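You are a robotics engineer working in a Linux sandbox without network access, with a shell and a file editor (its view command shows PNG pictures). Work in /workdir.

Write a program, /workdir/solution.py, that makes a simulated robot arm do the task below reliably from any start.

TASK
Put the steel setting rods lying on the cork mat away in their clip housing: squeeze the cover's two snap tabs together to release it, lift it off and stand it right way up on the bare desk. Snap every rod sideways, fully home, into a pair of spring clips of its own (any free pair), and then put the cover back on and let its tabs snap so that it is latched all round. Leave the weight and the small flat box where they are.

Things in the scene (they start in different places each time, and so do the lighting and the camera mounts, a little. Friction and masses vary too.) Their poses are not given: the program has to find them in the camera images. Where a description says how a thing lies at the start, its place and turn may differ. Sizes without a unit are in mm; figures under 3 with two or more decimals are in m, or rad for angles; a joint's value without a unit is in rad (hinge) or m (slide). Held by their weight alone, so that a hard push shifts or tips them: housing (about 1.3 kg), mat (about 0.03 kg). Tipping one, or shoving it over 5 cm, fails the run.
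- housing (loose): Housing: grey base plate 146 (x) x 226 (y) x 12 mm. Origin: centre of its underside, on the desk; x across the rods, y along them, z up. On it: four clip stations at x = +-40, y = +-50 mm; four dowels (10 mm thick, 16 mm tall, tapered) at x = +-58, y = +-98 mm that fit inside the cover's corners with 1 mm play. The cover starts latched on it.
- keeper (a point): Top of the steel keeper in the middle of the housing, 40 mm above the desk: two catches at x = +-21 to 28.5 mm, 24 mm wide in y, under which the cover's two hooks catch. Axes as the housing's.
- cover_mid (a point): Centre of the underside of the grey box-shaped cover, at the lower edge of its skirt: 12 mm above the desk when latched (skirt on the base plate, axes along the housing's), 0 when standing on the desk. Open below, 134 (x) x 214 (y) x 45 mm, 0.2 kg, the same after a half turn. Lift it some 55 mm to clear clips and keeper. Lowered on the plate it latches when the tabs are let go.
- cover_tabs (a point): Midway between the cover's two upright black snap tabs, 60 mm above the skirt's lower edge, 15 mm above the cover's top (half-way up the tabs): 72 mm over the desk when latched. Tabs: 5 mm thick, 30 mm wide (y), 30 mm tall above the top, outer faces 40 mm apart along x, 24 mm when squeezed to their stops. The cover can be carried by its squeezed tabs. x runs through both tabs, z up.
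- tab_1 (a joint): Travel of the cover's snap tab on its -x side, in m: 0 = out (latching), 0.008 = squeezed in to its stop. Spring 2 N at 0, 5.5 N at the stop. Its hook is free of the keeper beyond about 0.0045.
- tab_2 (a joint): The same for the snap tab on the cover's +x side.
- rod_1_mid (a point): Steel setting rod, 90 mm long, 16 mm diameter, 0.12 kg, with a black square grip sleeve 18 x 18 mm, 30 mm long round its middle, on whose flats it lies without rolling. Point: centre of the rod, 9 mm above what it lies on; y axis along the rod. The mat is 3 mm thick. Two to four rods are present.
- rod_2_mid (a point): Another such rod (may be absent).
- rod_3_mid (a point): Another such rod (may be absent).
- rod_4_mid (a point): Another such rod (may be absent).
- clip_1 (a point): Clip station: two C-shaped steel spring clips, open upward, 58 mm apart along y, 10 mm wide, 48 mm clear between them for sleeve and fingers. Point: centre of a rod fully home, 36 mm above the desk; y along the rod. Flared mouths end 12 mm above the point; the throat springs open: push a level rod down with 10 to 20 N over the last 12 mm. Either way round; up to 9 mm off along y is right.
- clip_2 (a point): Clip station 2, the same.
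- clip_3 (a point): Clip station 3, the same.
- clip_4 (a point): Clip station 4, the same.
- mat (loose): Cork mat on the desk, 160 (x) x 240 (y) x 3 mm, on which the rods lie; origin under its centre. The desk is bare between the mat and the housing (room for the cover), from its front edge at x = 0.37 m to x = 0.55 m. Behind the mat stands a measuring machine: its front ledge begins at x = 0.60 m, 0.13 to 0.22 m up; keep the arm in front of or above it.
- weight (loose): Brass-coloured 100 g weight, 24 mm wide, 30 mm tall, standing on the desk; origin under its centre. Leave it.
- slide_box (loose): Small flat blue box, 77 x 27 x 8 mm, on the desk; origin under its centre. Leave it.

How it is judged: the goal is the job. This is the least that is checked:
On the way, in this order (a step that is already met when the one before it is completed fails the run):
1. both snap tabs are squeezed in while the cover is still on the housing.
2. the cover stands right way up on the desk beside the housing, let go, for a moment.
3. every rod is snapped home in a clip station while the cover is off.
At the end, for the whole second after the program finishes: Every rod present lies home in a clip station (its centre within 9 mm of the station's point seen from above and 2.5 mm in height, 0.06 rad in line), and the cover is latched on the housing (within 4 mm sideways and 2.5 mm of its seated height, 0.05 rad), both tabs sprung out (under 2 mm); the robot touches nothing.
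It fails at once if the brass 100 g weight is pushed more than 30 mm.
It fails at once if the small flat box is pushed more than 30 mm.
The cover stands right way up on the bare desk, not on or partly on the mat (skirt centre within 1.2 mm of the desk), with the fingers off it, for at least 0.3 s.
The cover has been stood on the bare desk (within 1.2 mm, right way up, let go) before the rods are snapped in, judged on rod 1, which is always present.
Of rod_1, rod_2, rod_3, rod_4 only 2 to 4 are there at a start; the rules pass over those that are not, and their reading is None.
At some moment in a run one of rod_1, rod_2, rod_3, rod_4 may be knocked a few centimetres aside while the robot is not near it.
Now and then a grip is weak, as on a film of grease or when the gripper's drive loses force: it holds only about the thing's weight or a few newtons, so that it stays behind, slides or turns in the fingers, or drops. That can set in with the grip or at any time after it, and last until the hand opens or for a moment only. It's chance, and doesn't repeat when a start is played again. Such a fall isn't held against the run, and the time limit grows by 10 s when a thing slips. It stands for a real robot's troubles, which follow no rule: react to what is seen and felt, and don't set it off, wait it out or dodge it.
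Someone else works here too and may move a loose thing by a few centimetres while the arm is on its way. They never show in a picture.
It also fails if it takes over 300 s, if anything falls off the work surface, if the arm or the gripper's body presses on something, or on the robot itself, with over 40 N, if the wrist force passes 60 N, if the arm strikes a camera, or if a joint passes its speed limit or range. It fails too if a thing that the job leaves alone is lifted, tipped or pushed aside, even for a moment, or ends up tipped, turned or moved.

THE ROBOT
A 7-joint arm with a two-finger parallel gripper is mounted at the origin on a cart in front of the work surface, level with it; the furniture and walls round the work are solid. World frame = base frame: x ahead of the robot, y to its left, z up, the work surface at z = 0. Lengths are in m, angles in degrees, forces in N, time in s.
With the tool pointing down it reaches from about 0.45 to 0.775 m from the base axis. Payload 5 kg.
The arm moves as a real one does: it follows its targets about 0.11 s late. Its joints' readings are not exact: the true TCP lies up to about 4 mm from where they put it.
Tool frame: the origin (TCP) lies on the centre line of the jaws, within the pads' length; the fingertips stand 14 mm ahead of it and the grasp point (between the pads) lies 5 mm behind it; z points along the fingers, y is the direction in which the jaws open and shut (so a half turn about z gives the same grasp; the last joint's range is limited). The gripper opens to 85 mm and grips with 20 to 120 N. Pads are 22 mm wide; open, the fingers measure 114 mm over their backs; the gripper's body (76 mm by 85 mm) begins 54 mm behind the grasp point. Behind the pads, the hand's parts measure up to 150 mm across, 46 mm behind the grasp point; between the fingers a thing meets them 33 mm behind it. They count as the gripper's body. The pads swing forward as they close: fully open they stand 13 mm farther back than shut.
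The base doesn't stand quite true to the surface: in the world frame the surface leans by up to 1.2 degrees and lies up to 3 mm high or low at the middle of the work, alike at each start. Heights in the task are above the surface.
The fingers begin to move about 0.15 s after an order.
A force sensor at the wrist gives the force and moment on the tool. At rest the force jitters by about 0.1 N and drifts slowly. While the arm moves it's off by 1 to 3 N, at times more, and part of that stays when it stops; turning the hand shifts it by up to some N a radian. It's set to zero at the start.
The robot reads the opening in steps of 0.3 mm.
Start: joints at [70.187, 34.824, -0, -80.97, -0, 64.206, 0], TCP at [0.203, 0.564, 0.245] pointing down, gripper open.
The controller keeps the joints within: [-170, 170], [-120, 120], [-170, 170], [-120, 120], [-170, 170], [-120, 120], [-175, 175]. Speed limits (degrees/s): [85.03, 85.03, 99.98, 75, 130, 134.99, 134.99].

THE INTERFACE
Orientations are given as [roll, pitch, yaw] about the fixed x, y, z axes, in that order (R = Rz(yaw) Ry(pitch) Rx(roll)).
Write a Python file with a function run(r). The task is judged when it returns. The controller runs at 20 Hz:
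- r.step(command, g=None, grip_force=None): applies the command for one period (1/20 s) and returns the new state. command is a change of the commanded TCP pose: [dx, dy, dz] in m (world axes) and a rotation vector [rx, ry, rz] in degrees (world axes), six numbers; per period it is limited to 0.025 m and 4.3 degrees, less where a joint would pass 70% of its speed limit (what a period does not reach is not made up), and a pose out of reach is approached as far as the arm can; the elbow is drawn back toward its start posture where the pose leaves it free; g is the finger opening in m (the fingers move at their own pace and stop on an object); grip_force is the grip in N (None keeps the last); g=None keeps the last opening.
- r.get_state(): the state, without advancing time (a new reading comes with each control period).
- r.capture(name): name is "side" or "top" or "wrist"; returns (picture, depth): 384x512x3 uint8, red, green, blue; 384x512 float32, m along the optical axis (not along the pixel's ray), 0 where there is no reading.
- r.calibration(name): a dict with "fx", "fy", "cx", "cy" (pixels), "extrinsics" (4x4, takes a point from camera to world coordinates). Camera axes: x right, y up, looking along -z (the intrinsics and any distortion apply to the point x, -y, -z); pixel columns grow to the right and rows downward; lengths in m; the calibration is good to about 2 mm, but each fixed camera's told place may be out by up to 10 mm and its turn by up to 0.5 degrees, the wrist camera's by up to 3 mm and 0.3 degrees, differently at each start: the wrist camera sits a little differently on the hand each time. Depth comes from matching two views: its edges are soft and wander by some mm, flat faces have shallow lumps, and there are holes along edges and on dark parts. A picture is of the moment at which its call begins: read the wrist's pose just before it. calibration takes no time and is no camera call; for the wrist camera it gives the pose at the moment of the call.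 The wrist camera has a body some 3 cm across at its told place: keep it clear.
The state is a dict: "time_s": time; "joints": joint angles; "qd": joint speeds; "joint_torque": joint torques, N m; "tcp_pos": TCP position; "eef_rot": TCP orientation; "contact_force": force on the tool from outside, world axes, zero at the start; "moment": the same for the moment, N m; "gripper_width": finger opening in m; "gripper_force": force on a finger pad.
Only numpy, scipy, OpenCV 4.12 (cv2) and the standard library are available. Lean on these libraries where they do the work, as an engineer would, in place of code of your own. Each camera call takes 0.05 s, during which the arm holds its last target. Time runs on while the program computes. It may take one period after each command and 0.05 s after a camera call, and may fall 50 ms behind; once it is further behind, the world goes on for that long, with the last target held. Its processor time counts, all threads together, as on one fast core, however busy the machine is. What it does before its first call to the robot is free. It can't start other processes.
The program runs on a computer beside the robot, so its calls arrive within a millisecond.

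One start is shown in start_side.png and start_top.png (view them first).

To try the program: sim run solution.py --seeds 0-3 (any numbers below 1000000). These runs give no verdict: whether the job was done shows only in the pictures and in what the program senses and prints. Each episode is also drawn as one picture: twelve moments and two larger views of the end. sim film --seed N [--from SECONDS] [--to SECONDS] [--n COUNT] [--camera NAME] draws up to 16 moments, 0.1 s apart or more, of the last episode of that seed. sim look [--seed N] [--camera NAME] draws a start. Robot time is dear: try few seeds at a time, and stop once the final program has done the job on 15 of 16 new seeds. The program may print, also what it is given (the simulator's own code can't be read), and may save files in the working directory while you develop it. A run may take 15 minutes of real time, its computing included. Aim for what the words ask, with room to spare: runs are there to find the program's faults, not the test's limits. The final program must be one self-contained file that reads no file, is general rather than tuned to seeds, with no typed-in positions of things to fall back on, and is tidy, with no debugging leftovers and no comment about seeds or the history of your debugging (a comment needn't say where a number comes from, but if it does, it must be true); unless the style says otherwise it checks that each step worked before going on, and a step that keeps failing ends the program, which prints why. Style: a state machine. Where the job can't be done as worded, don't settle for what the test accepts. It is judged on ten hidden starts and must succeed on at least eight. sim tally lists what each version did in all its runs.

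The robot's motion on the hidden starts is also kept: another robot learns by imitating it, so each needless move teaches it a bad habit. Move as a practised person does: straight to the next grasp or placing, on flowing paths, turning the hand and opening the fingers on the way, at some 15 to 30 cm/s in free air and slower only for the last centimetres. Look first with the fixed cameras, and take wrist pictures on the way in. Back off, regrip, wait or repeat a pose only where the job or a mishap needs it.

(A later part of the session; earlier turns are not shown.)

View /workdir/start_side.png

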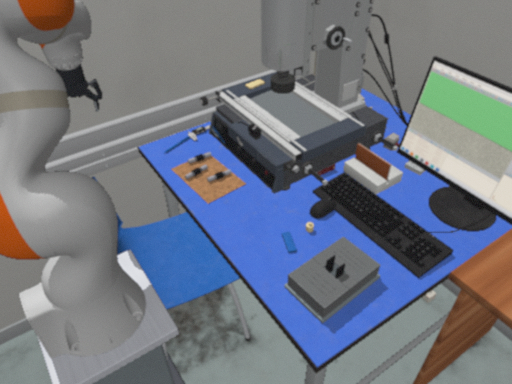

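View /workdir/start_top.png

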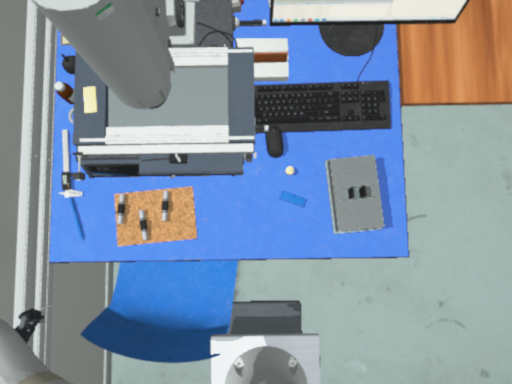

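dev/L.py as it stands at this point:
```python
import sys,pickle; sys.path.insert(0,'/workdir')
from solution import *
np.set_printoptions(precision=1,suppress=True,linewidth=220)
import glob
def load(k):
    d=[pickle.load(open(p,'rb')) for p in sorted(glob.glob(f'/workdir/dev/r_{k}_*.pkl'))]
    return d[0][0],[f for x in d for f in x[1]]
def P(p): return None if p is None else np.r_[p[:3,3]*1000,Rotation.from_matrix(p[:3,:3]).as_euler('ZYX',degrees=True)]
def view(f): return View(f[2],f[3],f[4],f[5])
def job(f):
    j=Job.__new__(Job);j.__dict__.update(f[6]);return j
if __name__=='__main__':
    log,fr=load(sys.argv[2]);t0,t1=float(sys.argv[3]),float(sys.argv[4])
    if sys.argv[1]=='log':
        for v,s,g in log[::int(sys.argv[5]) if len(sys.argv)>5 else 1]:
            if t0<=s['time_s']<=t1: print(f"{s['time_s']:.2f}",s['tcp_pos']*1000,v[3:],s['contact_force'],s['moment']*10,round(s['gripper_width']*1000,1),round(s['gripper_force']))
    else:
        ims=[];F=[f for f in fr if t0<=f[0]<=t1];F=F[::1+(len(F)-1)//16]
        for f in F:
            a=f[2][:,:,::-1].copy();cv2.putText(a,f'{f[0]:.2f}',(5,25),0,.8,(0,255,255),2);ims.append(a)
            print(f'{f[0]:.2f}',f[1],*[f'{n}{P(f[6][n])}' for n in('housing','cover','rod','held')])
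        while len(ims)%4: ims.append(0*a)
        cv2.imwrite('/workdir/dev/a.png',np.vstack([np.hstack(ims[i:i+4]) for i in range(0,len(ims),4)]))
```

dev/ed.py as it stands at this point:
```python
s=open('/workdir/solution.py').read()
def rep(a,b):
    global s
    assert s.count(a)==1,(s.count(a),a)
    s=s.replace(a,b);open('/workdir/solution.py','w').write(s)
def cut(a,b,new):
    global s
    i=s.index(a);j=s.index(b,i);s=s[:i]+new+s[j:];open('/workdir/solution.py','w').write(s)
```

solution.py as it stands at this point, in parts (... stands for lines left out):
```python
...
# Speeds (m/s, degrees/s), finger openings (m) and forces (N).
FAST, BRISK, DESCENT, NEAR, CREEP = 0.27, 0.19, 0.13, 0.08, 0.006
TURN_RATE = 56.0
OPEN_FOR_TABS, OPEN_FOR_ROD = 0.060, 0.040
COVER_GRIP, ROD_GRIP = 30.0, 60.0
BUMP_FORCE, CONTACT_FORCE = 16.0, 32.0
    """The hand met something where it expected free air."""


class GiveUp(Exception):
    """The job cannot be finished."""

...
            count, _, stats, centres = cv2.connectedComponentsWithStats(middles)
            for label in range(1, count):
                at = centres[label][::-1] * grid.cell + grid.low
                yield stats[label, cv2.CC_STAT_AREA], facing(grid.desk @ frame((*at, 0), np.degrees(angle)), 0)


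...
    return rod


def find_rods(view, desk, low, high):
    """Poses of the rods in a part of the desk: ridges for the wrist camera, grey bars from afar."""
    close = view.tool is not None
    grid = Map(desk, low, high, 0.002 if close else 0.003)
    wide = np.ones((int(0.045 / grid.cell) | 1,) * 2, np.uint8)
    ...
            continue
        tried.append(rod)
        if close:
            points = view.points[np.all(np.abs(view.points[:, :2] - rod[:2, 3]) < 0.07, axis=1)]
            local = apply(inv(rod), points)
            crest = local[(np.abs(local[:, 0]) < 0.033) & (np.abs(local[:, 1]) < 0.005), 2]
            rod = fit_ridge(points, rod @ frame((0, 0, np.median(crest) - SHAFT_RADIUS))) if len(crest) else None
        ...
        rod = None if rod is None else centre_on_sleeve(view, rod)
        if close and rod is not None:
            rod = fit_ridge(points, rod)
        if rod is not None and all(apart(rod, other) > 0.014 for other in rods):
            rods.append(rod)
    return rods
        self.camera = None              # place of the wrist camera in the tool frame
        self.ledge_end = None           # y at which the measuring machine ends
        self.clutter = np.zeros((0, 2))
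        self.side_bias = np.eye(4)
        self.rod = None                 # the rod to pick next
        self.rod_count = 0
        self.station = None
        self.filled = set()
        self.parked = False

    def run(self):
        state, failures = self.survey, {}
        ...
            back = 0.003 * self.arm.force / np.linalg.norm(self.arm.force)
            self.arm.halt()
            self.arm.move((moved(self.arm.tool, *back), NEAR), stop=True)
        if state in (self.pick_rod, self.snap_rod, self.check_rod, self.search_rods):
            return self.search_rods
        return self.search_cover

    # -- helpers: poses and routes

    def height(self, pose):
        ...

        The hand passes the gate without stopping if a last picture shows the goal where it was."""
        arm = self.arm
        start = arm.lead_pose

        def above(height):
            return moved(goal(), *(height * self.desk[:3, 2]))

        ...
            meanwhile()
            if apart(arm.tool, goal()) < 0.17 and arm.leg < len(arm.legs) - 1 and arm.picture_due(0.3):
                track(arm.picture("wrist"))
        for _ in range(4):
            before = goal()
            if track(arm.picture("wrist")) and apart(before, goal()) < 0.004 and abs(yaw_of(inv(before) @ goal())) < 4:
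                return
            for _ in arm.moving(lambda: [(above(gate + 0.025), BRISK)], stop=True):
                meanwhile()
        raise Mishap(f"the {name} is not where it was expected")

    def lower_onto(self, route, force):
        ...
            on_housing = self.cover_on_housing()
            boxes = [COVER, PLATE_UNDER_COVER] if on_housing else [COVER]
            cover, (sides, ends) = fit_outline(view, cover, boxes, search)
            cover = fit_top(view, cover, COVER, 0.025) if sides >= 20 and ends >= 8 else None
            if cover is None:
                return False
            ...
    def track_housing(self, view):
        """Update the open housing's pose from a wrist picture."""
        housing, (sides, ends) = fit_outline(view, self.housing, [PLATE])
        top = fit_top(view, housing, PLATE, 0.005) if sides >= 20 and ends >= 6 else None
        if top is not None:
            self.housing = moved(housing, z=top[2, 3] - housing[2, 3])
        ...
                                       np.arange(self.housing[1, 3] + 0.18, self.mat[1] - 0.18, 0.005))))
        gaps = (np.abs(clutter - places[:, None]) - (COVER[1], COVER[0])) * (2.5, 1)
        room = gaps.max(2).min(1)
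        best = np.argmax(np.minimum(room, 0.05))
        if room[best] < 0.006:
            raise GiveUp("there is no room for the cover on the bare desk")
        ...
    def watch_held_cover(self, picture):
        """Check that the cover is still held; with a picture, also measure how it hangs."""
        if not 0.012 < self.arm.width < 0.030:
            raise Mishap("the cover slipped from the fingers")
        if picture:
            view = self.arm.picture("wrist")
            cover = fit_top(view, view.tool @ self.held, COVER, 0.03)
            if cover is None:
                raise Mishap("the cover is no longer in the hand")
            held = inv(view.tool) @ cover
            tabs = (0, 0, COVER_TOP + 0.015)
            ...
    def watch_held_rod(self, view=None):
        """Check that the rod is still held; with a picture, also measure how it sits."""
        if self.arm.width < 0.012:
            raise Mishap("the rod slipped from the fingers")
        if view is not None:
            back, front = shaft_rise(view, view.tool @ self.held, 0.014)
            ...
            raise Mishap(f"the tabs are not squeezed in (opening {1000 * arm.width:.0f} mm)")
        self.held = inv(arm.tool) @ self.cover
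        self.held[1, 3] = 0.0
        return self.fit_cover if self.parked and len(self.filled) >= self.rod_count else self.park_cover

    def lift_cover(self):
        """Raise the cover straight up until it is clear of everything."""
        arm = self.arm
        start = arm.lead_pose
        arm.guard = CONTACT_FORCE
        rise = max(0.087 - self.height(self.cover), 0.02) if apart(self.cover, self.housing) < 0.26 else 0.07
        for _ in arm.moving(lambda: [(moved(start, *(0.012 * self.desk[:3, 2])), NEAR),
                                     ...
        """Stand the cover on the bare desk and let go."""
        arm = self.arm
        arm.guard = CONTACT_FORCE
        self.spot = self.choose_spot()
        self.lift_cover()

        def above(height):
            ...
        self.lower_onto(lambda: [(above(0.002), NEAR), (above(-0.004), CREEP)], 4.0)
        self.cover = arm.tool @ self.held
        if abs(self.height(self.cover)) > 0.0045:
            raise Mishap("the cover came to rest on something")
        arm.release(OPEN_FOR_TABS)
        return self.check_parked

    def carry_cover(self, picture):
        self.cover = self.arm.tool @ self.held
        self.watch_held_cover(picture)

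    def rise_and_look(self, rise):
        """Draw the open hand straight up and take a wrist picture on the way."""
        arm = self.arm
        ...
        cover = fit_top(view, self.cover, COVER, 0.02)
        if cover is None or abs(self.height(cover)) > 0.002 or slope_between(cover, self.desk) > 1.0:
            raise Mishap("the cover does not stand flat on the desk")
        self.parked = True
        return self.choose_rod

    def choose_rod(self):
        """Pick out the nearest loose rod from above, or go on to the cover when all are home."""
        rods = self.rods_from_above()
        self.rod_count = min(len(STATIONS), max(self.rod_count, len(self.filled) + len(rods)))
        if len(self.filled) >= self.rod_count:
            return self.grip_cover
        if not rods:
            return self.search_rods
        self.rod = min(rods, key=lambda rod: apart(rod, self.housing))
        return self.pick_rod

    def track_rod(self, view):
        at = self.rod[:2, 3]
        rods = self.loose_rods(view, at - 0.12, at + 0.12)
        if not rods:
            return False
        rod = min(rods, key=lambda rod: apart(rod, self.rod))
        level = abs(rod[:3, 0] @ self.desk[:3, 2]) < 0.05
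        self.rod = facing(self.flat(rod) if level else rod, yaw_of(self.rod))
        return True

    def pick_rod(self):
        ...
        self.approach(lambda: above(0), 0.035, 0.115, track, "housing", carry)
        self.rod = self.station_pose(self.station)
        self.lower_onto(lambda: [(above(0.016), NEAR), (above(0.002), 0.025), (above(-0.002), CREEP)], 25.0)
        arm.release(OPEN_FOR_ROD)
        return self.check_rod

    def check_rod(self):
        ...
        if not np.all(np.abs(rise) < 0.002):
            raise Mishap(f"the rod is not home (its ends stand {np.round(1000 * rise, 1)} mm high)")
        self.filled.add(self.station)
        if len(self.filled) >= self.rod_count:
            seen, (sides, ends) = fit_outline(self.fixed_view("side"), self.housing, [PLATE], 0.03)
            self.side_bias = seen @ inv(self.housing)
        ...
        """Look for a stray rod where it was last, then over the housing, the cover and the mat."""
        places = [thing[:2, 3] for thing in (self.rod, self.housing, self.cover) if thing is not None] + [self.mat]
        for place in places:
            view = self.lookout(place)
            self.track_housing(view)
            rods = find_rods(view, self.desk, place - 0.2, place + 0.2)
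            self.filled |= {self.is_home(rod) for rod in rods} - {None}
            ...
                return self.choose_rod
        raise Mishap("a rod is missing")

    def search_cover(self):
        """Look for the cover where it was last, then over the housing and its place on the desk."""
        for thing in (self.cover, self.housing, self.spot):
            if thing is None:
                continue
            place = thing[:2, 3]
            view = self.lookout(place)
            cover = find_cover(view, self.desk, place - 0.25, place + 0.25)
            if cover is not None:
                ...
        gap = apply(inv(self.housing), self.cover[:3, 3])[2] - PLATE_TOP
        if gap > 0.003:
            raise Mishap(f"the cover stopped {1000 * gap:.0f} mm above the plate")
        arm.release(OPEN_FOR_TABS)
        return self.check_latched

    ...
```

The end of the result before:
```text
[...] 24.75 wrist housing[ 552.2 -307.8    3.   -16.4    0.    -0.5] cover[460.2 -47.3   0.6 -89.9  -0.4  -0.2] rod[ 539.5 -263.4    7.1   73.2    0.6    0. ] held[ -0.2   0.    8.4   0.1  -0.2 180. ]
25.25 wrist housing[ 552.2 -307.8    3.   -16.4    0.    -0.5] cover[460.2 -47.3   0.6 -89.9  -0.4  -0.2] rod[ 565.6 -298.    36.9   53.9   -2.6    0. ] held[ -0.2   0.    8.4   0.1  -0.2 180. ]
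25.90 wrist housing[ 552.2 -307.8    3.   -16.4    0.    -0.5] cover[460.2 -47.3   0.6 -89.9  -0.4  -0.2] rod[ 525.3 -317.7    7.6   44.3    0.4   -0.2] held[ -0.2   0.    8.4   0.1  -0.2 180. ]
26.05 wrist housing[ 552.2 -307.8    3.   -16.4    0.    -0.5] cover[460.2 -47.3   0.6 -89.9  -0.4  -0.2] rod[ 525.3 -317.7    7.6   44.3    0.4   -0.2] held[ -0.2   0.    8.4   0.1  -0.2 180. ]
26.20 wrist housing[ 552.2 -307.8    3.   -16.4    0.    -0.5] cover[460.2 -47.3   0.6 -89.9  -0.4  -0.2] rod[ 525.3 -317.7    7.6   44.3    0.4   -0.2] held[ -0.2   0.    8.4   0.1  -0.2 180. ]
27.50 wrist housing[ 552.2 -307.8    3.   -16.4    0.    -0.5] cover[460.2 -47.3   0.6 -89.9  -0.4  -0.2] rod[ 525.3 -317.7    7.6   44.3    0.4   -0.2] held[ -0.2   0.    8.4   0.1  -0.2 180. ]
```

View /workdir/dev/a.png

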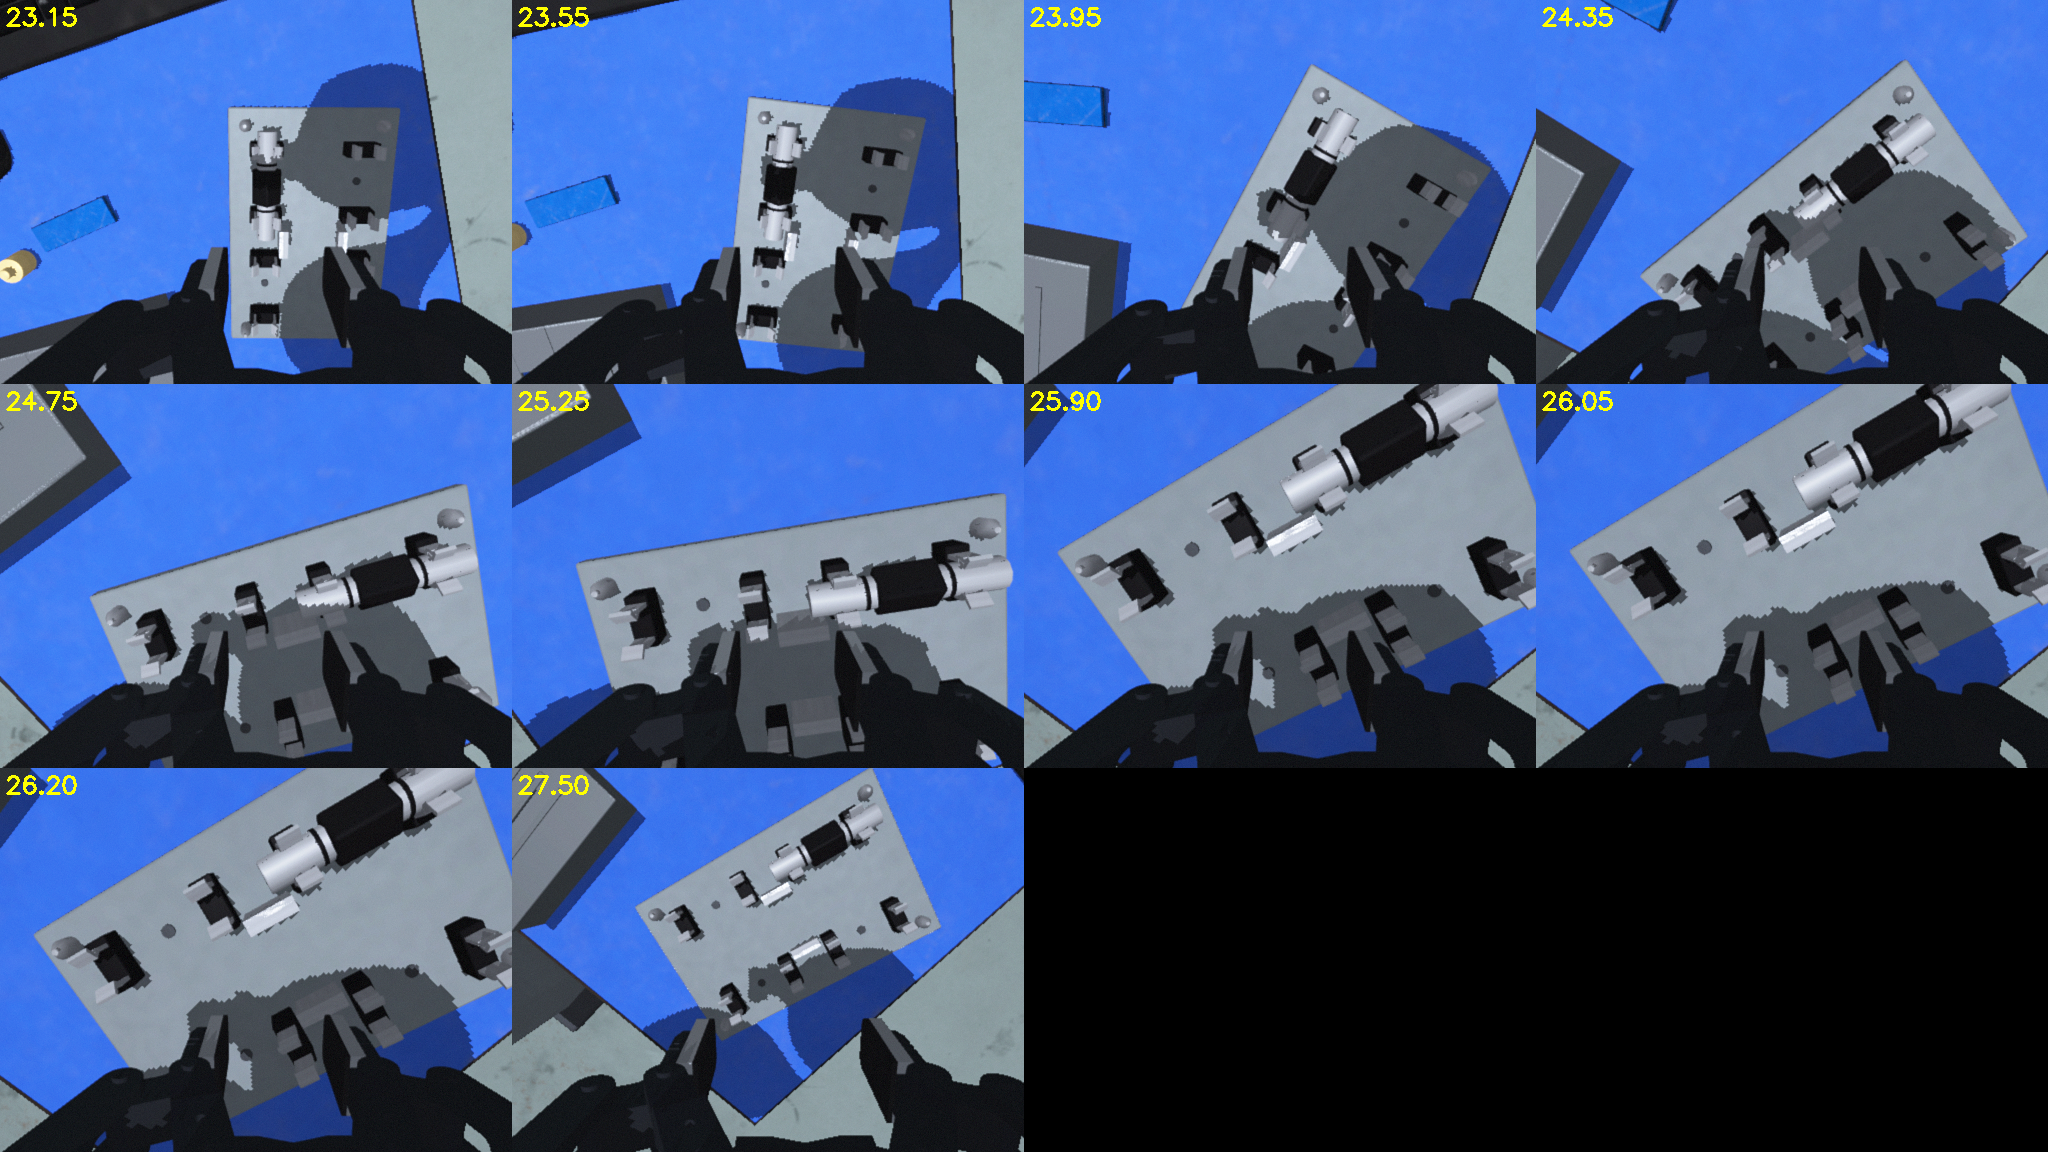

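```bash
cd /workdir; python3 dev/L.py log 939b 55.0 57.7; cd dev; python3 - <<'E'
from ed import *
cut("def find_rods(","    close = view",'''def is_ridge(view, rod):
    """Whether depth shows a rod's crest all along the pose, falling away on both sides."""
    along = np.linspace(-0.04, 0.04, 33)
    crest = view.surface(rod, along, [-0.002, 0, 0.002], SHAFT_RADIUS)[:, 2] - SHAFT_RADIUS
    flanks = [view.surface(rod, along, [y], SHAFT_RADIUS)[:, 2] for y in (-0.014, 0.014)]
    return (np.sum(np.abs(crest) < 0.003) > 0.6 * 3 * len(along) and np.mean(crest < -0.005) < 0.08
            and all(np.sum(flank < 0.002) > 0.35 * len(along) for flank in flanks))


def fit_rod(view, rod):
    """Exact pose of the rod that lies about where the pose stands on the desk, or None."""
    points = view.points[np.all(np.abs(view.points[:, :2] - rod[:2, 3]) < 0.07, axis=1)]
    local = apply(inv(rod), points)
    crest = local[(np.abs(local[:, 0]) < 0.033) & (np.abs(local[:, 1]) < 0.005), 2]
    if len(crest) < 40:
        return None
    rod = fit_ridge(points, rod @ frame((0, 0, np.median(crest) - SHAFT_RADIUS)))
    rod = None if rod is None else centre_on_sleeve(view, rod)
    rod = None if rod is None else fit_ridge(points, rod)
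    return rod if rod is not None and is_ridge(view, rod) else None


def find_rods(view, desk, low, high):
    """Poses of the rods in a part of the desk: ridges for the wrist camera, grey bars from afar."""
''')
cut("        if close:\n            points = view.points[np.all","        if rod is not None and all(apart","""        rod = fit_rod(view, rod) if close else centre_on_sleeve(view, rod @ frame((0, 0, 0.012)))
""")
rep("(middles.any())" if 0 else "grid.desk @ frame((*at, 0), np.degrees(angle)), 0)","grid.desk @ frame((*at, 0), np.degrees(angle)), 0)")
rep("top = fit_top(view, housing, PLATE, 0.005) if sides >= 20 and ends >= 6 else None","top = fit_top(view, housing, PLATE, 0.005) if min(sides, ends) >= 6 and sides + ends >= 24 else None")
rep("if sides >= 20 and ends >= 8 else None","if min(sides, ends) >= 6 and sides + ends >= 24 else None")
rep("self.side_bias = np.eye(4)","self.side_bias = None           # the housing as the side camera sees it, against where it is")
cut("        if state in (self.pick_rod","    # -- helpers: poses",'''        if self.held is not None and not isinstance(mishap, Slip) and self.arm.width > 0.012:
            return self.snap_rod if state == self.snap_rod else self.park_cover
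        self.held = None
        if state in (self.pick_rod, self.snap_rod, self.check_rod, self.search_rods):
            return self.search_rods
        return self.search_cover

''')
rep('''class GiveUp(''','''class Slip(Mishap):
    """What the hand held has slid or dropped."""


class GiveUp(''')
for m in("the cover slipped from","the cover is no longer in","the rod slipped from"): rep('Mishap("'+m,'Slip("'+m)
rep('''        for _ in range(4):
            before = goal()
            if track(arm.picture("wrist")) and apart(before, goal()) < 0.004 and abs(yaw_of(inv(before) @ goal())) < 4:
                return
            for _ in arm.moving(lambda: [(above(gate + 0.025), BRISK)], stop=True):
                meanwhile()
''','''        height = gate + 0.025
        for _ in range(4):
            before = goal()
            if not track(arm.picture("wrist")):
                height += 0.03
            elif apart(before, goal()) < 0.004 and abs(yaw_of(inv(before) @ goal())) < 4:
                return
            for _ in arm.moving(lambda: [(above(height), BRISK)], stop=True):
                meanwhile()
''')
rep('''        rods = self.loose_rods(view, at - 0.12, at + 0.12)
        if not rods:
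            return False
        rod = min(rods, key=lambda rod: apart(rod, self.rod))
''','''        rods = self.loose_rods(view, at - 0.12, at + 0.12)
        if not rods:
            return False
        rod = min(rods, key=lambda rod: apart(rod, self.rod))
        if apart(rod, self.rod) > 0.035 and not self.seen_empty(view, self.rod):
            return False
''')
rep('''    def track_rod(self, view):
''','''    def seen_empty(self, view, rod):
        """Whether the picture clearly shows that no rod lies at the pose."""
        points = view.surface(rod, np.linspace(-0.03, 0.03, 13), np.linspace(-0.012, 0.012, 7), SHAFT_RADIUS)
        return np.sum(points[:, 2] < 0) > 80

    def track_rod(self, view):
        """Update the pose of the rod to pick from a wrist picture; a neighbour counts only if it is gone."""
''')
rep('''        return self.fit_cover if self.parked and len(self.filled) >= self.rod_count else self.park_cover
''','''        ready = len(self.filled) >= self.rod_count and self.side_bias is not None
        return self.fit_cover if ready and abs(self.height(self.cover)) < 0.004 else self.park_cover
''')
rep('''        self.spot = self.choose_spot()
''','''        self.side_bias = None
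        if self.spot is None or apart(self.cover, self.housing) < 0.1:
            self.spot = self.choose_spot()
''')
rep('''            raise Mishap("the cover came to rest on something")
        arm.release(OPEN_FOR_TABS)
''','''            self.spot = None
            raise Mishap("the cover came to rest on something")
        self.let_go(OPEN_FOR_TABS)
''')
rep("        arm.release(OPEN_FOR_ROD)\n        return self.check_rod","        self.let_go(OPEN_FOR_ROD)\n        return self.check_rod")
rep("        arm.release(OPEN_FOR_TABS)\n        return self.check_latched","        self.let_go(OPEN_FOR_TABS)\n        return self.check_latched")
rep('''    def rise_and_look(''','''    def let_go(self, opening):
        self.held = None
        self.arm.release(opening)

    def rise_and_look(''')
rep("        self.parked = True\n","")
rep("        self.parked = False\n","")
rep("        if len(self.filled) >= self.rod_count:\n            return self.grip_cover\n","        if len(self.filled) >= self.rod_count:\n            return self.grip_cover if self.side_bias is not None else self.search_rods\n")
cut("        if len(self.filled) >= self.rod_count:\n            seen, (sides","    def search_cover",'''        self.match_side_camera()
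        return self.choose_rod

    def match_side_camera(self):
        """Once all rods are home, learn how the side camera sees the housing that the wrist camera just saw."""
        if len(self.filled) >= self.rod_count:
            seen, (sides, ends) = fit_outline(self.fixed_view("side"), self.housing, [PLATE], 0.04)
            self.side_bias = seen @ inv(self.housing) if sides >= 15 and ends >= 8 else None

    def lookout(self, place, yaw, opening):
        """Let go, and take a wrist picture from high above a place."""
        arm = self.arm
        arm.guard = CONTACT_FORCE
        arm.halt()
        self.let_go(max(opening, arm.width))
        start = arm.lead_pose
        at = np.asarray(place) - 0.02 * np.array([np.cos(np.radians(yaw)), np.sin(np.radians(yaw))])
        farthest = LEDGE_X - 0.07 if at[1] > self.ledge_end - 0.08 else 0.66
        goal = self.desk @ frame((np.clip(at[0], 0.45, farthest), at[1], 0.2), yaw) @ DOWN
        for _ in arm.moving(lambda: self.transit(start, goal, 0.2), stop=True):
            if self.height(arm.tool) > 0.12:
                arm.fingers(OPEN_WIDE)
        return arm.picture("wrist")

    def search_rods(self):
        """Look for a stray rod where it was last, then over the housing, the cover and the mat."""
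        places = [self.housing[:2, 3], self.cover[:2, 3], self.mat]
        if len(self.filled) < self.rod_count and self.rod is not None and apart(self.rod, self.housing) > 0.08:
            places.insert(0, self.rod[:2, 3])
        for place in places:
            view = self.lookout(place, 0.0, OPEN_FOR_ROD)
            housing_seen = self.track_housing(view)
            rods = find_rods(view, self.desk, place - 0.2, place + 0.2)
            self.filled |= {self.is_home(rod) for rod in rods} - {None}
            rods = [rod for rod in rods if self.is_home(rod) is None]
            if rods:
                self.rod = min(rods, key=lambda rod: np.linalg.norm(rod[:2, 3] - place))
                return self.pick_rod
            if housing_seen:
                self.match_side_camera()
                if self.side_bias is not None:
                    return self.choose_rod
        raise Mishap("a rod is missing" if len(self.filled) < self.rod_count else "the housing is not to be seen")

''')
rep("            view = self.lookout(place)\n            cover = find","            view = self.lookout(place, yaw_of(facing(thing, -45)), OPEN_FOR_TABS)\n            cover = find")
rep("OPEN_FOR_TABS, OPEN_FOR_ROD = 0.060, 0.040","OPEN_WIDE, OPEN_FOR_TABS, OPEN_FOR_ROD = 0.085, 0.060, 0.040")
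rep("        start = arm.lead_pose\n        leaning","        start = arm.lead_pose\n        self.side_bias = None\n        leaning")
rep("np.minimum(room, 0.05)","np.minimum(room, 0.06)")
rep("""        if self.held is not None and not""","""        if state in (self.fit_cover, self.check_latched):
            self.side_bias = None
        if self.held is not None and not""")
E
cat > t4.py <<'E'
from L import *
import time
log,fr=load(sys.argv[1])
for f in fr[3:]:
    j=job(f);v=view(f)
    if f[1]=='wrist':
        t=time.time();c=f[5][:2,3];rods=find_rods(v,j.desk,c-.2,c+.2)
        print(round(f[0],2),P(f[5])[:4],[(P(r)[:5].round().astype(int).tolist(),j.is_home(r)) for r in rods],round(time.time()-t,3))
E
python3 t4.py 939b
```

```text
55.05 [ 515.7 -252.1   93.7] [-16.4   0.1  -0.3] [ 0.5 -4.  -1.8] [-1.6 -0.6 -0.3] 16.4 59
55.10 [ 515.9 -253.1   90. ] [-16.4   0.1  -0.3] [ 2.1 -3.6 -1.1] [-1.3 -0.8 -0.3] 16.4 59
55.15 [ 516.1 -253.5   86.1] [-16.5   0.1  -0.3] [ 2.  -3.7 -1.9] [-1.2 -0.7 -0.3] 16.4 59
55.20 [ 516.3 -253.6   82.6] [-16.5   0.1  -0.3] [ 2.  -2.8 -1.7] [-1.  -0.6 -0.3] 16.4 59
55.25 [ 516.5 -253.8   79.6] [-16.6   0.1  -0.3] [ 1.6 -2.7 -0.9] [-0.9 -0.7 -0.3] 16.4 59
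55.30 [ 516.9 -253.9   76.8] [-16.7   0.1  -0.3] [ 2.1 -3.4 -1. ] [-1.  -0.7 -0.3] 16.4 59
55.35 [ 517.3 -254.    73.9] [-16.8   0.1  -0.3] [ 2.3 -3.6 -1.2] [-0.9 -0.7 -0.3] 16.4 59
55.40 [ 517.7 -254.1   71. ] [-16.8   0.1  -0.3] [ 2.1 -2.8 -0.6] [-1.  -0.8 -0.3] 16.4 59
55.45 [ 518.  -254.2   68.1] [-16.9   0.2  -0.3] [ 2. -3. -1.] [-1.  -0.8 -0.3] 16.4 59
55.50 [ 518.2 -254.4   65.4] [-16.9   0.2  -0.3] [ 2.1 -3.  -0.9] [-1.  -0.8 -0.3] 16.4 59
55.55 [ 518.6 -254.4   63.2] [-16.9   0.2  -0.3] [ 2.2 -3.1 -1.7] [-1.  -0.8 -0.3] 16.4 59
55.60 [ 518.6 -254.5   61.2] [-16.9   0.2  -0.3] [ 2.2 -3.1 -1.5] [-1.1 -0.8 -0.3] 16.4 59
55.65 [ 518.7 -254.5   59.6] [-16.9   0.2  -0.3] [ 1.5 -3.6 -0.3] [-2.4  0.2 -0. ] 16.4 59
55.70 [ 518.8 -254.6   58.4] [-16.9   0.2  -0.3] [ 1.8 -3.5  1.9] [-1.9  0.1  0.6] 16.4 60
55.75 [ 518.8 -254.6   57.1] [-16.9   0.2  -0.3] [ 1.8 -3.2  2.7] [-2.1 -0.1  0.9] 16.4 60
55.80 [ 518.8 -254.6   55.9] [-16.9   0.2  -0.3] [ 1.8 -3.2  2. ] [-2.1 -0.1  1.1] 16.4 60
55.85 [ 518.9 -254.6   54.6] [-16.9   0.2  -0.3] [ 1.5 -3.1  1.6] [-2.1 -0.1  1.2] 16.4 59
55.90 [ 518.8 -254.6   53.4] [-16.9   0.2  -0.3] [ 2.2 -3.2  0.3] [-2.2 -0.3  1.2] 16.4 59
55.95 [ 518.8 -254.7   52.3] [-16.9   0.2  -0.3] [ 1.8 -3.6 -0.8] [-2.3 -0.4  1.3] 16.4 59
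56.00 [ 518.8 -254.7   51.3] [-16.9   0.2  -0.3] [ 1.9 -3.6 -1.4] [-2.5 -0.4  1.3] 16.4 59
56.05 [ 518.7 -254.6   50.4] [-16.9   0.2  -0.3] [ 1.9 -3.6 -1.9] [-2.5 -0.5  1.3] 16.4 59
56.10 [ 518.7 -254.6   49.7] [-16.9   0.2  -0.3] [ 2.  -3.6 -2.4] [-2.6 -0.4  1.1] 16.4 59
56.15 [ 518.7 -254.6   49.1] [-16.9   0.2  -0.3] [ 1.7 -3.8 -2.2] [-2.6 -0.3  0.7] 16.4 59
56.20 [ 518.7 -254.6   48.7] [-16.9   0.2  -0.3] [ 1.8 -3.7 -2.2] [-2.5 -0.4  0.6] 16.4 59
56.25 [ 518.7 -254.7   48.4] [-16.9   0.2  -0.3] [ 1.8 -3.6 -2. ] [-2.4 -0.3  0.6] 16.4 59
56.30 [ 518.7 -254.6   48. ] [-16.9   0.2  -0.3] [ 1.7 -3.6 -2.2] [-2.5 -0.3  0.3] 16.4 59
56.35 [ 518.7 -254.7   47.7] [-16.9   0.2  -0.3] [ 1.9 -3.7 -1.7] [-3.2 -0.2  0.3] 16.4 59
56.40 [ 518.7 -254.6   47.4] [-16.9   0.2  -0.3] [ 1.7 -4.  -1.4] [-3.3 -0.1  0.1] 16.4 59
56.45 [ 518.7 -254.7   47.2] [-16.9   0.2  -0.3] [ 1.6 -3.9 -0.9] [-3.1  0.1  0.1] 16.4 59
56.50 [ 518.7 -254.7   46.9] [-16.9   0.2  -0.3] [ 1.7 -4.  -1. ] [-3.2  0.   0. ] 16.4 59
56.55 [ 518.7 -254.7   46.6] [-16.9   0.2  -0.3] [ 0.  -3.   8.4] [-1.1  4.   0.1] 16.4 60
56.60 [ 518.8 -254.7   46.5] [-16.9   0.2  -0.3] [-2.  -2.  15.2] [0.8 8.  0. ] 16.4 61
56.65 [ 518.8 -254.7   46.5] [-16.9   0.2  -0.3] [-3.5 -1.1 20.8] [ 2.3 11.3 -0.1] 16.4 62
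56.70 [ 518.8 -254.7   46.4] [-16.9   0.2  -0.3] [-4.7 -0.7 25.2] [ 3.7 13.9  0. ] 16.4 62
56.75 [ 518.8 -254.8   46.4] [-16.9   0.2  -0.3] [-5.6 -0.3 28.5] [ 4.7 15.9  0.1] 16.4 63
56.80 [ 518.8 -254.8   46.3] [-16.9   0.2  -0.3] [-6.2  0.  30.3] [ 5.3 17.1  0. ] 16.4 63
56.85 [ 518.9 -254.8   46. ] [-16.9   0.2  -0.3] [ 2.3 -3.  -0.1] [-1.1 -0.8 -0.3] 22.4 0
56.90 [ 518.8 -254.7   45.7] [-16.9   0.2  -0.3] [ 2.1 -2.8  0.2] [-0.9 -0.7 -0.3] 29.8 0
56.95 [ 518.8 -254.7   45.7] [-16.9   0.2  -0.3] [ 1.9 -2.8 -0.3] [-1.  -0.7 -0.3] 37.3 0
57.00 [ 518.7 -254.6   46.2] [-16.9   0.2  -0.3] [ 1.5 -2.8 -0.7] [-1.  -0.7 -0.3] 39.9 0
57.05 [ 518.6 -254.6   47.6] [-16.9   0.2  -0.3] [ 1.7 -2.5 -0.9] [-0.9 -0.7 -0.3] 39.9 0
57.10 [ 518.7 -254.6   50.5] [-16.9   0.2  -0.3] [ 1.7 -2.6 -1.5] [-1.  -0.7 -0.3] 39.9 0
57.15 [ 518.6 -254.6   54.6] [-16.9   0.2  -0.3] [ 2.  -2.3 -1.4] [-1.  -0.8 -0.3] 39.9 0
57.20 [ 518.7 -254.5   60.1] [-16.9   0.2  -0.3] [ 1.8 -2.7 -1.3] [-1.  -0.8 -0.3] 39.9 0
57.25 [ 518.7 -254.5   66.6] [-16.9   0.2  -0.3] [ 2.1 -2.8 -0.9] [-0.9 -0.7 -0.3] 39.9 0
57.30 [ 518.8 -254.4   73.5] [-16.9   0.2  -0.3] [ 2.4 -4.2  0.5] [-1.  -0.7 -0.3] 39.9 0
57.40 [ 519.1 -254.5   85.7] [-16.9   0.2  -0.3] [ 2.2 -2.9  0.2] [-1.1 -0.9 -0.3] 39.9 0
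57.50 [ 519.  -254.4   92.7] [-16.9   0.2  -0.3] [ 2.5 -3.1  0.5] [-1.  -0.8 -0.4] 39.9 0
57.55 [ 519.  -254.3   94.9] [-16.9   0.2  -0.3] [ 2.  -3.1  0.1] [-1.  -0.8 -0.3] 39.9 0
57.60 [ 518.9 -254.2   97.2] [-16.9   0.2  -0.3] [ 2.1 -3.2 -0.5] [-1.2 -0.7 -0.3] 39.9 0
57.65 [ 518.7 -253.7   99.9] [-16.9   0.2  -0.3] [ 1.9 -4.  -0.4] [-1.6 -0.9 -0.4] 39.9 0
57.70 [ 518.2 -251.9  102.8] [-16.9   0.2  -0.3] [ 1.6 -4.2 -0.3] [-1.8 -1.  -0.3] 39.9 0
1.7 [444.5 329.3 214.5  22.1] [([533, 383, 8, 1, 0], None), ([463, 325, 9, -3, 0], None), ([461, 196, 10, -12, 1], None), ([523, 258, 9, -8, 0], None)] 0.056
2.15 [489.1 223.5 206.4   9.3] [([532, 380, 9, 2, 0], None), ([461, 322, 9, -3, 0], None), ([521, 256, 10, -8, 1], None), ([461, 195, 10, -13, 0], None)] 0.046
2.6 [504.2 103.1 200.4  -0.3] [([520, 254, 9, -8, 0], None), ([459, 193, 10, -12, 0], None)] 0.035
3.05 [519.2 -17.2 194.4 -10. ] [] 0.02
3.6 [ 535.9 -148.9  172.5  -17. ] [] 0.02
4.0 [ 549.  -253.7  168.3  -16.8] [] 0.019
4.25 [ 553.5 -298.6  141.4  -16.5] [] 0.03
6.2 [ 551.8 -303.7  134.7  -17. ] [] 0.019
6.9 [ 510.5 -186.7  135.8  -50.1] [] 0.027
7.6 [464.5 -57.3 110.  -86.7] [] 0.02
7.7 [461.4 -49.5 100.2 -89. ] [] 0.018
9.35 [460.7 -47.3 101.6 -89.9] [] 0.023
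10.25 [462.3  42.2 114.7 -62.4] [] 0.019
10.65 [463.6 115.1 114.1 -40. ] [([521, 253, 9, -8, 0], None)] 0.036
11.05 [481.  191.7  94.8 -19.4] [([461, 193, 10, -12, 0], None), ([521, 254, 9, -8, 0], None)] 0.04
11.35 [514.4 245.   69.9  -9.4] [([521, 256, 10, -8, 0], None)] 0.047
14.45 [ 568.1 -140.3  115.7  -13.9] [] 0.038
15.05 [ 609.4 -276.3  103.1  -16.2] [] 0.036
15.6 [ 611.3 -283.5  107.1  -16.3] [] 0.045
16.05 [ 611.2 -283.4  108.6  -16.3] [] 0.036
16.5 [ 611.2 -283.4  108.4  -16.3] [] 0.038
18.05 [ 612.7 -282.6  201.6  -16.2] [([613, -283, 45, -17, 0], None)] 0.102
18.45 [ 613.5 -282.8  173.2  -16.8] [([613, -283, 45, -17, 0], None)] 0.067
18.7 [ 613.7 -283.   116.   -17.1] [([611, -282, 46, -16, 0], None)] 0.081
19.8 [ 613.1 -283.1   54.6  -16. ] [] 0.09
20.25 [ 612.7 -283.4   92.1  -16.1] [] 0.055
20.8 [ 612.1 -283.2  105.7  -16.3] [] 0.046
21.25 [ 612.1 -283.1  107.1  -16.3] [] 0.03
21.7 [ 612.  -283.2  107.2  -16.3] [] 0.035
23.15 [ 612.7 -282.3  200.2  -16.2] [([613, -283, 38, -17, 0], 3)] 0.059
23.55 [ 607.5 -280.8  186.7   -9.8] [([612, -283, 39, -17, 0], 3)] 0.037
23.95 [ 589.6 -276.2  135.5   12. ] [([611, -282, 38, -16, 0], 3)] 0.042
24.35 [ 571.5 -271.4  115.1   34.4] [([612, -281, 38, -16, 0], 3)] 0.07
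24.75 [ 553.3 -266.7   91.6   56.8] [([612, -281, 38, -16, 0], 3)] 0.158
25.25 [ 551.6 -279.    72.3   64.3] [([612, -281, 38, -16, 0], 3)] 0.096
25.9 [ 527.1 -317.    70.8   44.7] [([611, -282, 38, -18, 0], 3)] 0.054
26.05 [ 525.7 -317.6   70.7   44.4] [([608, -281, 38, -18, 0], 3)] 0.055
26.2 [ 525.7 -317.6   70.6   44.4] [([608, -281, 38, -18, 0], 3)] 0.039
27.5 [ 526.2 -316.8  201.1   44.4] [([611, -281, 38, -16, 0], 3)] 0.034
28.05 [ 551.9 -307.   202.1   44.5] [([611, -281, 38, -16, 0], 3)] 0.042
29.5 [461.6 -47.9 200.4  44.6] [] 0.018
31.2 [495.6 294.1 197.7  44.7] [([533, 382, 8, 1, 1], None), ([460, 197, 10, -11, 1], None), ([461, 324, 9, -5, 0], None)] 0.053
31.6 [491.6 299.5 197.7  38.3] [([532, 382, 8, 1, 0], None)] 0.038
32.0 [492.5 320.5 171.7  21.9] [([533, 382, 8, 2, 0], None), ([464, 323, 9, -4, 0], None)] 0.049
32.6 [529.7 377.5  72.2   4.1] [([533, 382, 9, 2, 0], None)] 0.042
36.4 [ 562.  -206.9  116.3  -12.5] [([612, -282, 39, -16, 0], 3)] 0.055
37.0 [ 586.4 -350.2  106.   -16. ] [([612, -282, 39, -19, 0], 3)] 0.031
37.55 [ 587.8 -359.5  108.6  -16.2] [([612, -283, 39, -19, 0], 3)] 0.042
38.0 [ 587.7 -359.4  110.   -16.2] [([613, -283, 39, -19, 0], 3)] 0.062
38.45 [ 587.7 -359.5  109.9  -16.2] [([612, -282, 39, -19, 0], 3)] 0.047
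40.05 [ 589.7 -358.7  202.3  -16.1] [([611, -283, 39, -16, 0], 3), ([591, -360, 40, -18, 0], 2)] 0.061
40.45 [ 584.  -346.7  175.3  -19.9] [([591, -360, 39, -17, 0], 2), ([612, -284, 39, -17, 0], 3)] 0.062
40.85 [ 566.8 -310.8  131.3  -30.9] [([589, -359, 40, -16, 0], 2), ([612, -282, 39, -19, 0], 3)] 0.053
41.15 [ 554.1 -284.2  103.6  -38.8] [([590, -359, 40, -16, 0], 2), ([612, -284, 39, -16, 0], 3)] 0.068
42.85 [ 563.9 -263.1  103.9  -27.4] [([613, -283, 39, -17, 0], 3), ([591, -359, 39, -16, 0], 2)] 0.092
44.5 [ 500.7 -248.7   77.2  -20.9] [] 0.033
44.65 [ 500.7 -248.7   77.2  -20.9] [] 0.026
46.2 [ 499.2 -246.9  202.3  -20.7] [] 0.028
46.9 [ 550.8 -303.6  202.4  -20.6] [([590, -359, 39, -17, 0], 2), ([612, -283, 38, -16, 0], 3)] 0.047
48.45 [461.  -46.3 200.8 -20.4] [] 0.017
50.25 [495.8 295.8 198.1 -20.3] [([463, 323, 9, -4, 0], None), ([460, 195, 10, -13, 0], None)] 0.04
50.65 [484.7 305.2 192.9 -14.8] [([462, 323, 9, -4, 0], None), ([460, 195, 10, -12, 0], None)] 0.041
51.2 [464.  322.4  77.1  -4.7] [([463, 323, 9, -4, 0], None)] 0.031
54.4 [ 502.6 -103.2  116.   -13. ] [] 0.046
55.0 [ 515.4 -245.5  103.1  -16.1] [] 0.047
57.35 [ 518.8 -254.4   73.5  -16.8] [([518, -255, 39, -17, 0], 1)] 0.053
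59.1 [430.6  68.7 114.9 -15.5] [] 0.019
59.5 [403.1 169.5 106.1 -15.1] [] 0.026
59.75 [392.3 207.6  72.6 -14.9] [([386, 209, 8, -14, -3], None)] 0.027
60.3 [386.6 209.7  70.  -14.1] [([387, 209, 8, -15, -3], None)] 0.027
63.6 [ 465.1 -182.3  116.7  -16.2] [([518, -253, 38, -17, 0], 1)] 0.057
64.2 [ 493.4 -323.   103.8  -16.3] [([517, -255, 38, -16, 0], 1)] 0.075
64.75 [ 495.1 -331.3  106.4  -16.3] [([519, -256, 39, -16, 0], 1)] 0.076
65.2 [ 495.  -331.2  107.8  -16.3] [([517, -255, 39, -16, 0], 1)] 0.081
65.65 [ 495.  -331.2  107.8  -16.3] [([517, -255, 39, -16, 0], 1)] 0.074
67.1 [ 495.6 -330.2  201.   -16.2] [([517, -255, 38, -16, 0], 1), ([608, -282, 38, -16, 0], 3), ([495, -331, 39, -17, 0], 0), ([587, -358, 39, -16, 0], 2)] 0.069
68.15 [ 479.8 -201.2  171.8  -49.6] [([519, -255, 38, -16, 0], 1)] 0.047
68.55 [ 469.4 -118.9  169.3  -70.9] [] 0.043
68.9 [462.3 -61.3 128.8 -85.9] [] 0.018
71.5 [461.4 -48.3 113.2 -89.5] [] 0.02
72.3 [ 506.5 -172.9  144.1  -53.7] [] 0.03
73.0 [ 548.6 -289.6  142.5  -18.7] [] 0.025
75.1 [ 550.7 -295.4  200.5  -16.8] [] 0.037
75.6 [ 550.7 -297.   157.6  -16.6] [] 0.03
77.3 [ 550.3 -297.2  126.5  -16.8] [] 0.023
77.5 [ 550.1 -296.7  137.9  -16.8] [] 0.022
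79.6 [ 550.6 -295.3  200.4  -17. ] [] 0.038
80.1 [ 550.5 -298.1  158.1  -16.7] [] 0.023
81.8 [ 550.  -298.5  126.6  -16.8] [] 0.023
82.0 [ 550.  -297.2  138.1  -16.8] [] 0.022
84.1 [ 550.7 -295.4  200.5  -17. ] [] 0.029
84.6 [ 550.5 -298.2  158.1  -16.7] [] 0.024
86.3 [ 549.8 -298.5  126.7  -16.7] [] 0.02
86.5 [ 549.9 -297.3  138.1  -16.8] [] 0.024
88.65 [ 551.  -295.5  200.3  -17. ] [] 0.033
89.15 [ 550.6 -298.2  158.1  -16.6] [] 0.023
90.85 [ 550.2 -298.5  126.7  -16.8] [] 0.023
91.05 [ 550.  -297.3  138.1  -16.8] [] 0.025
```

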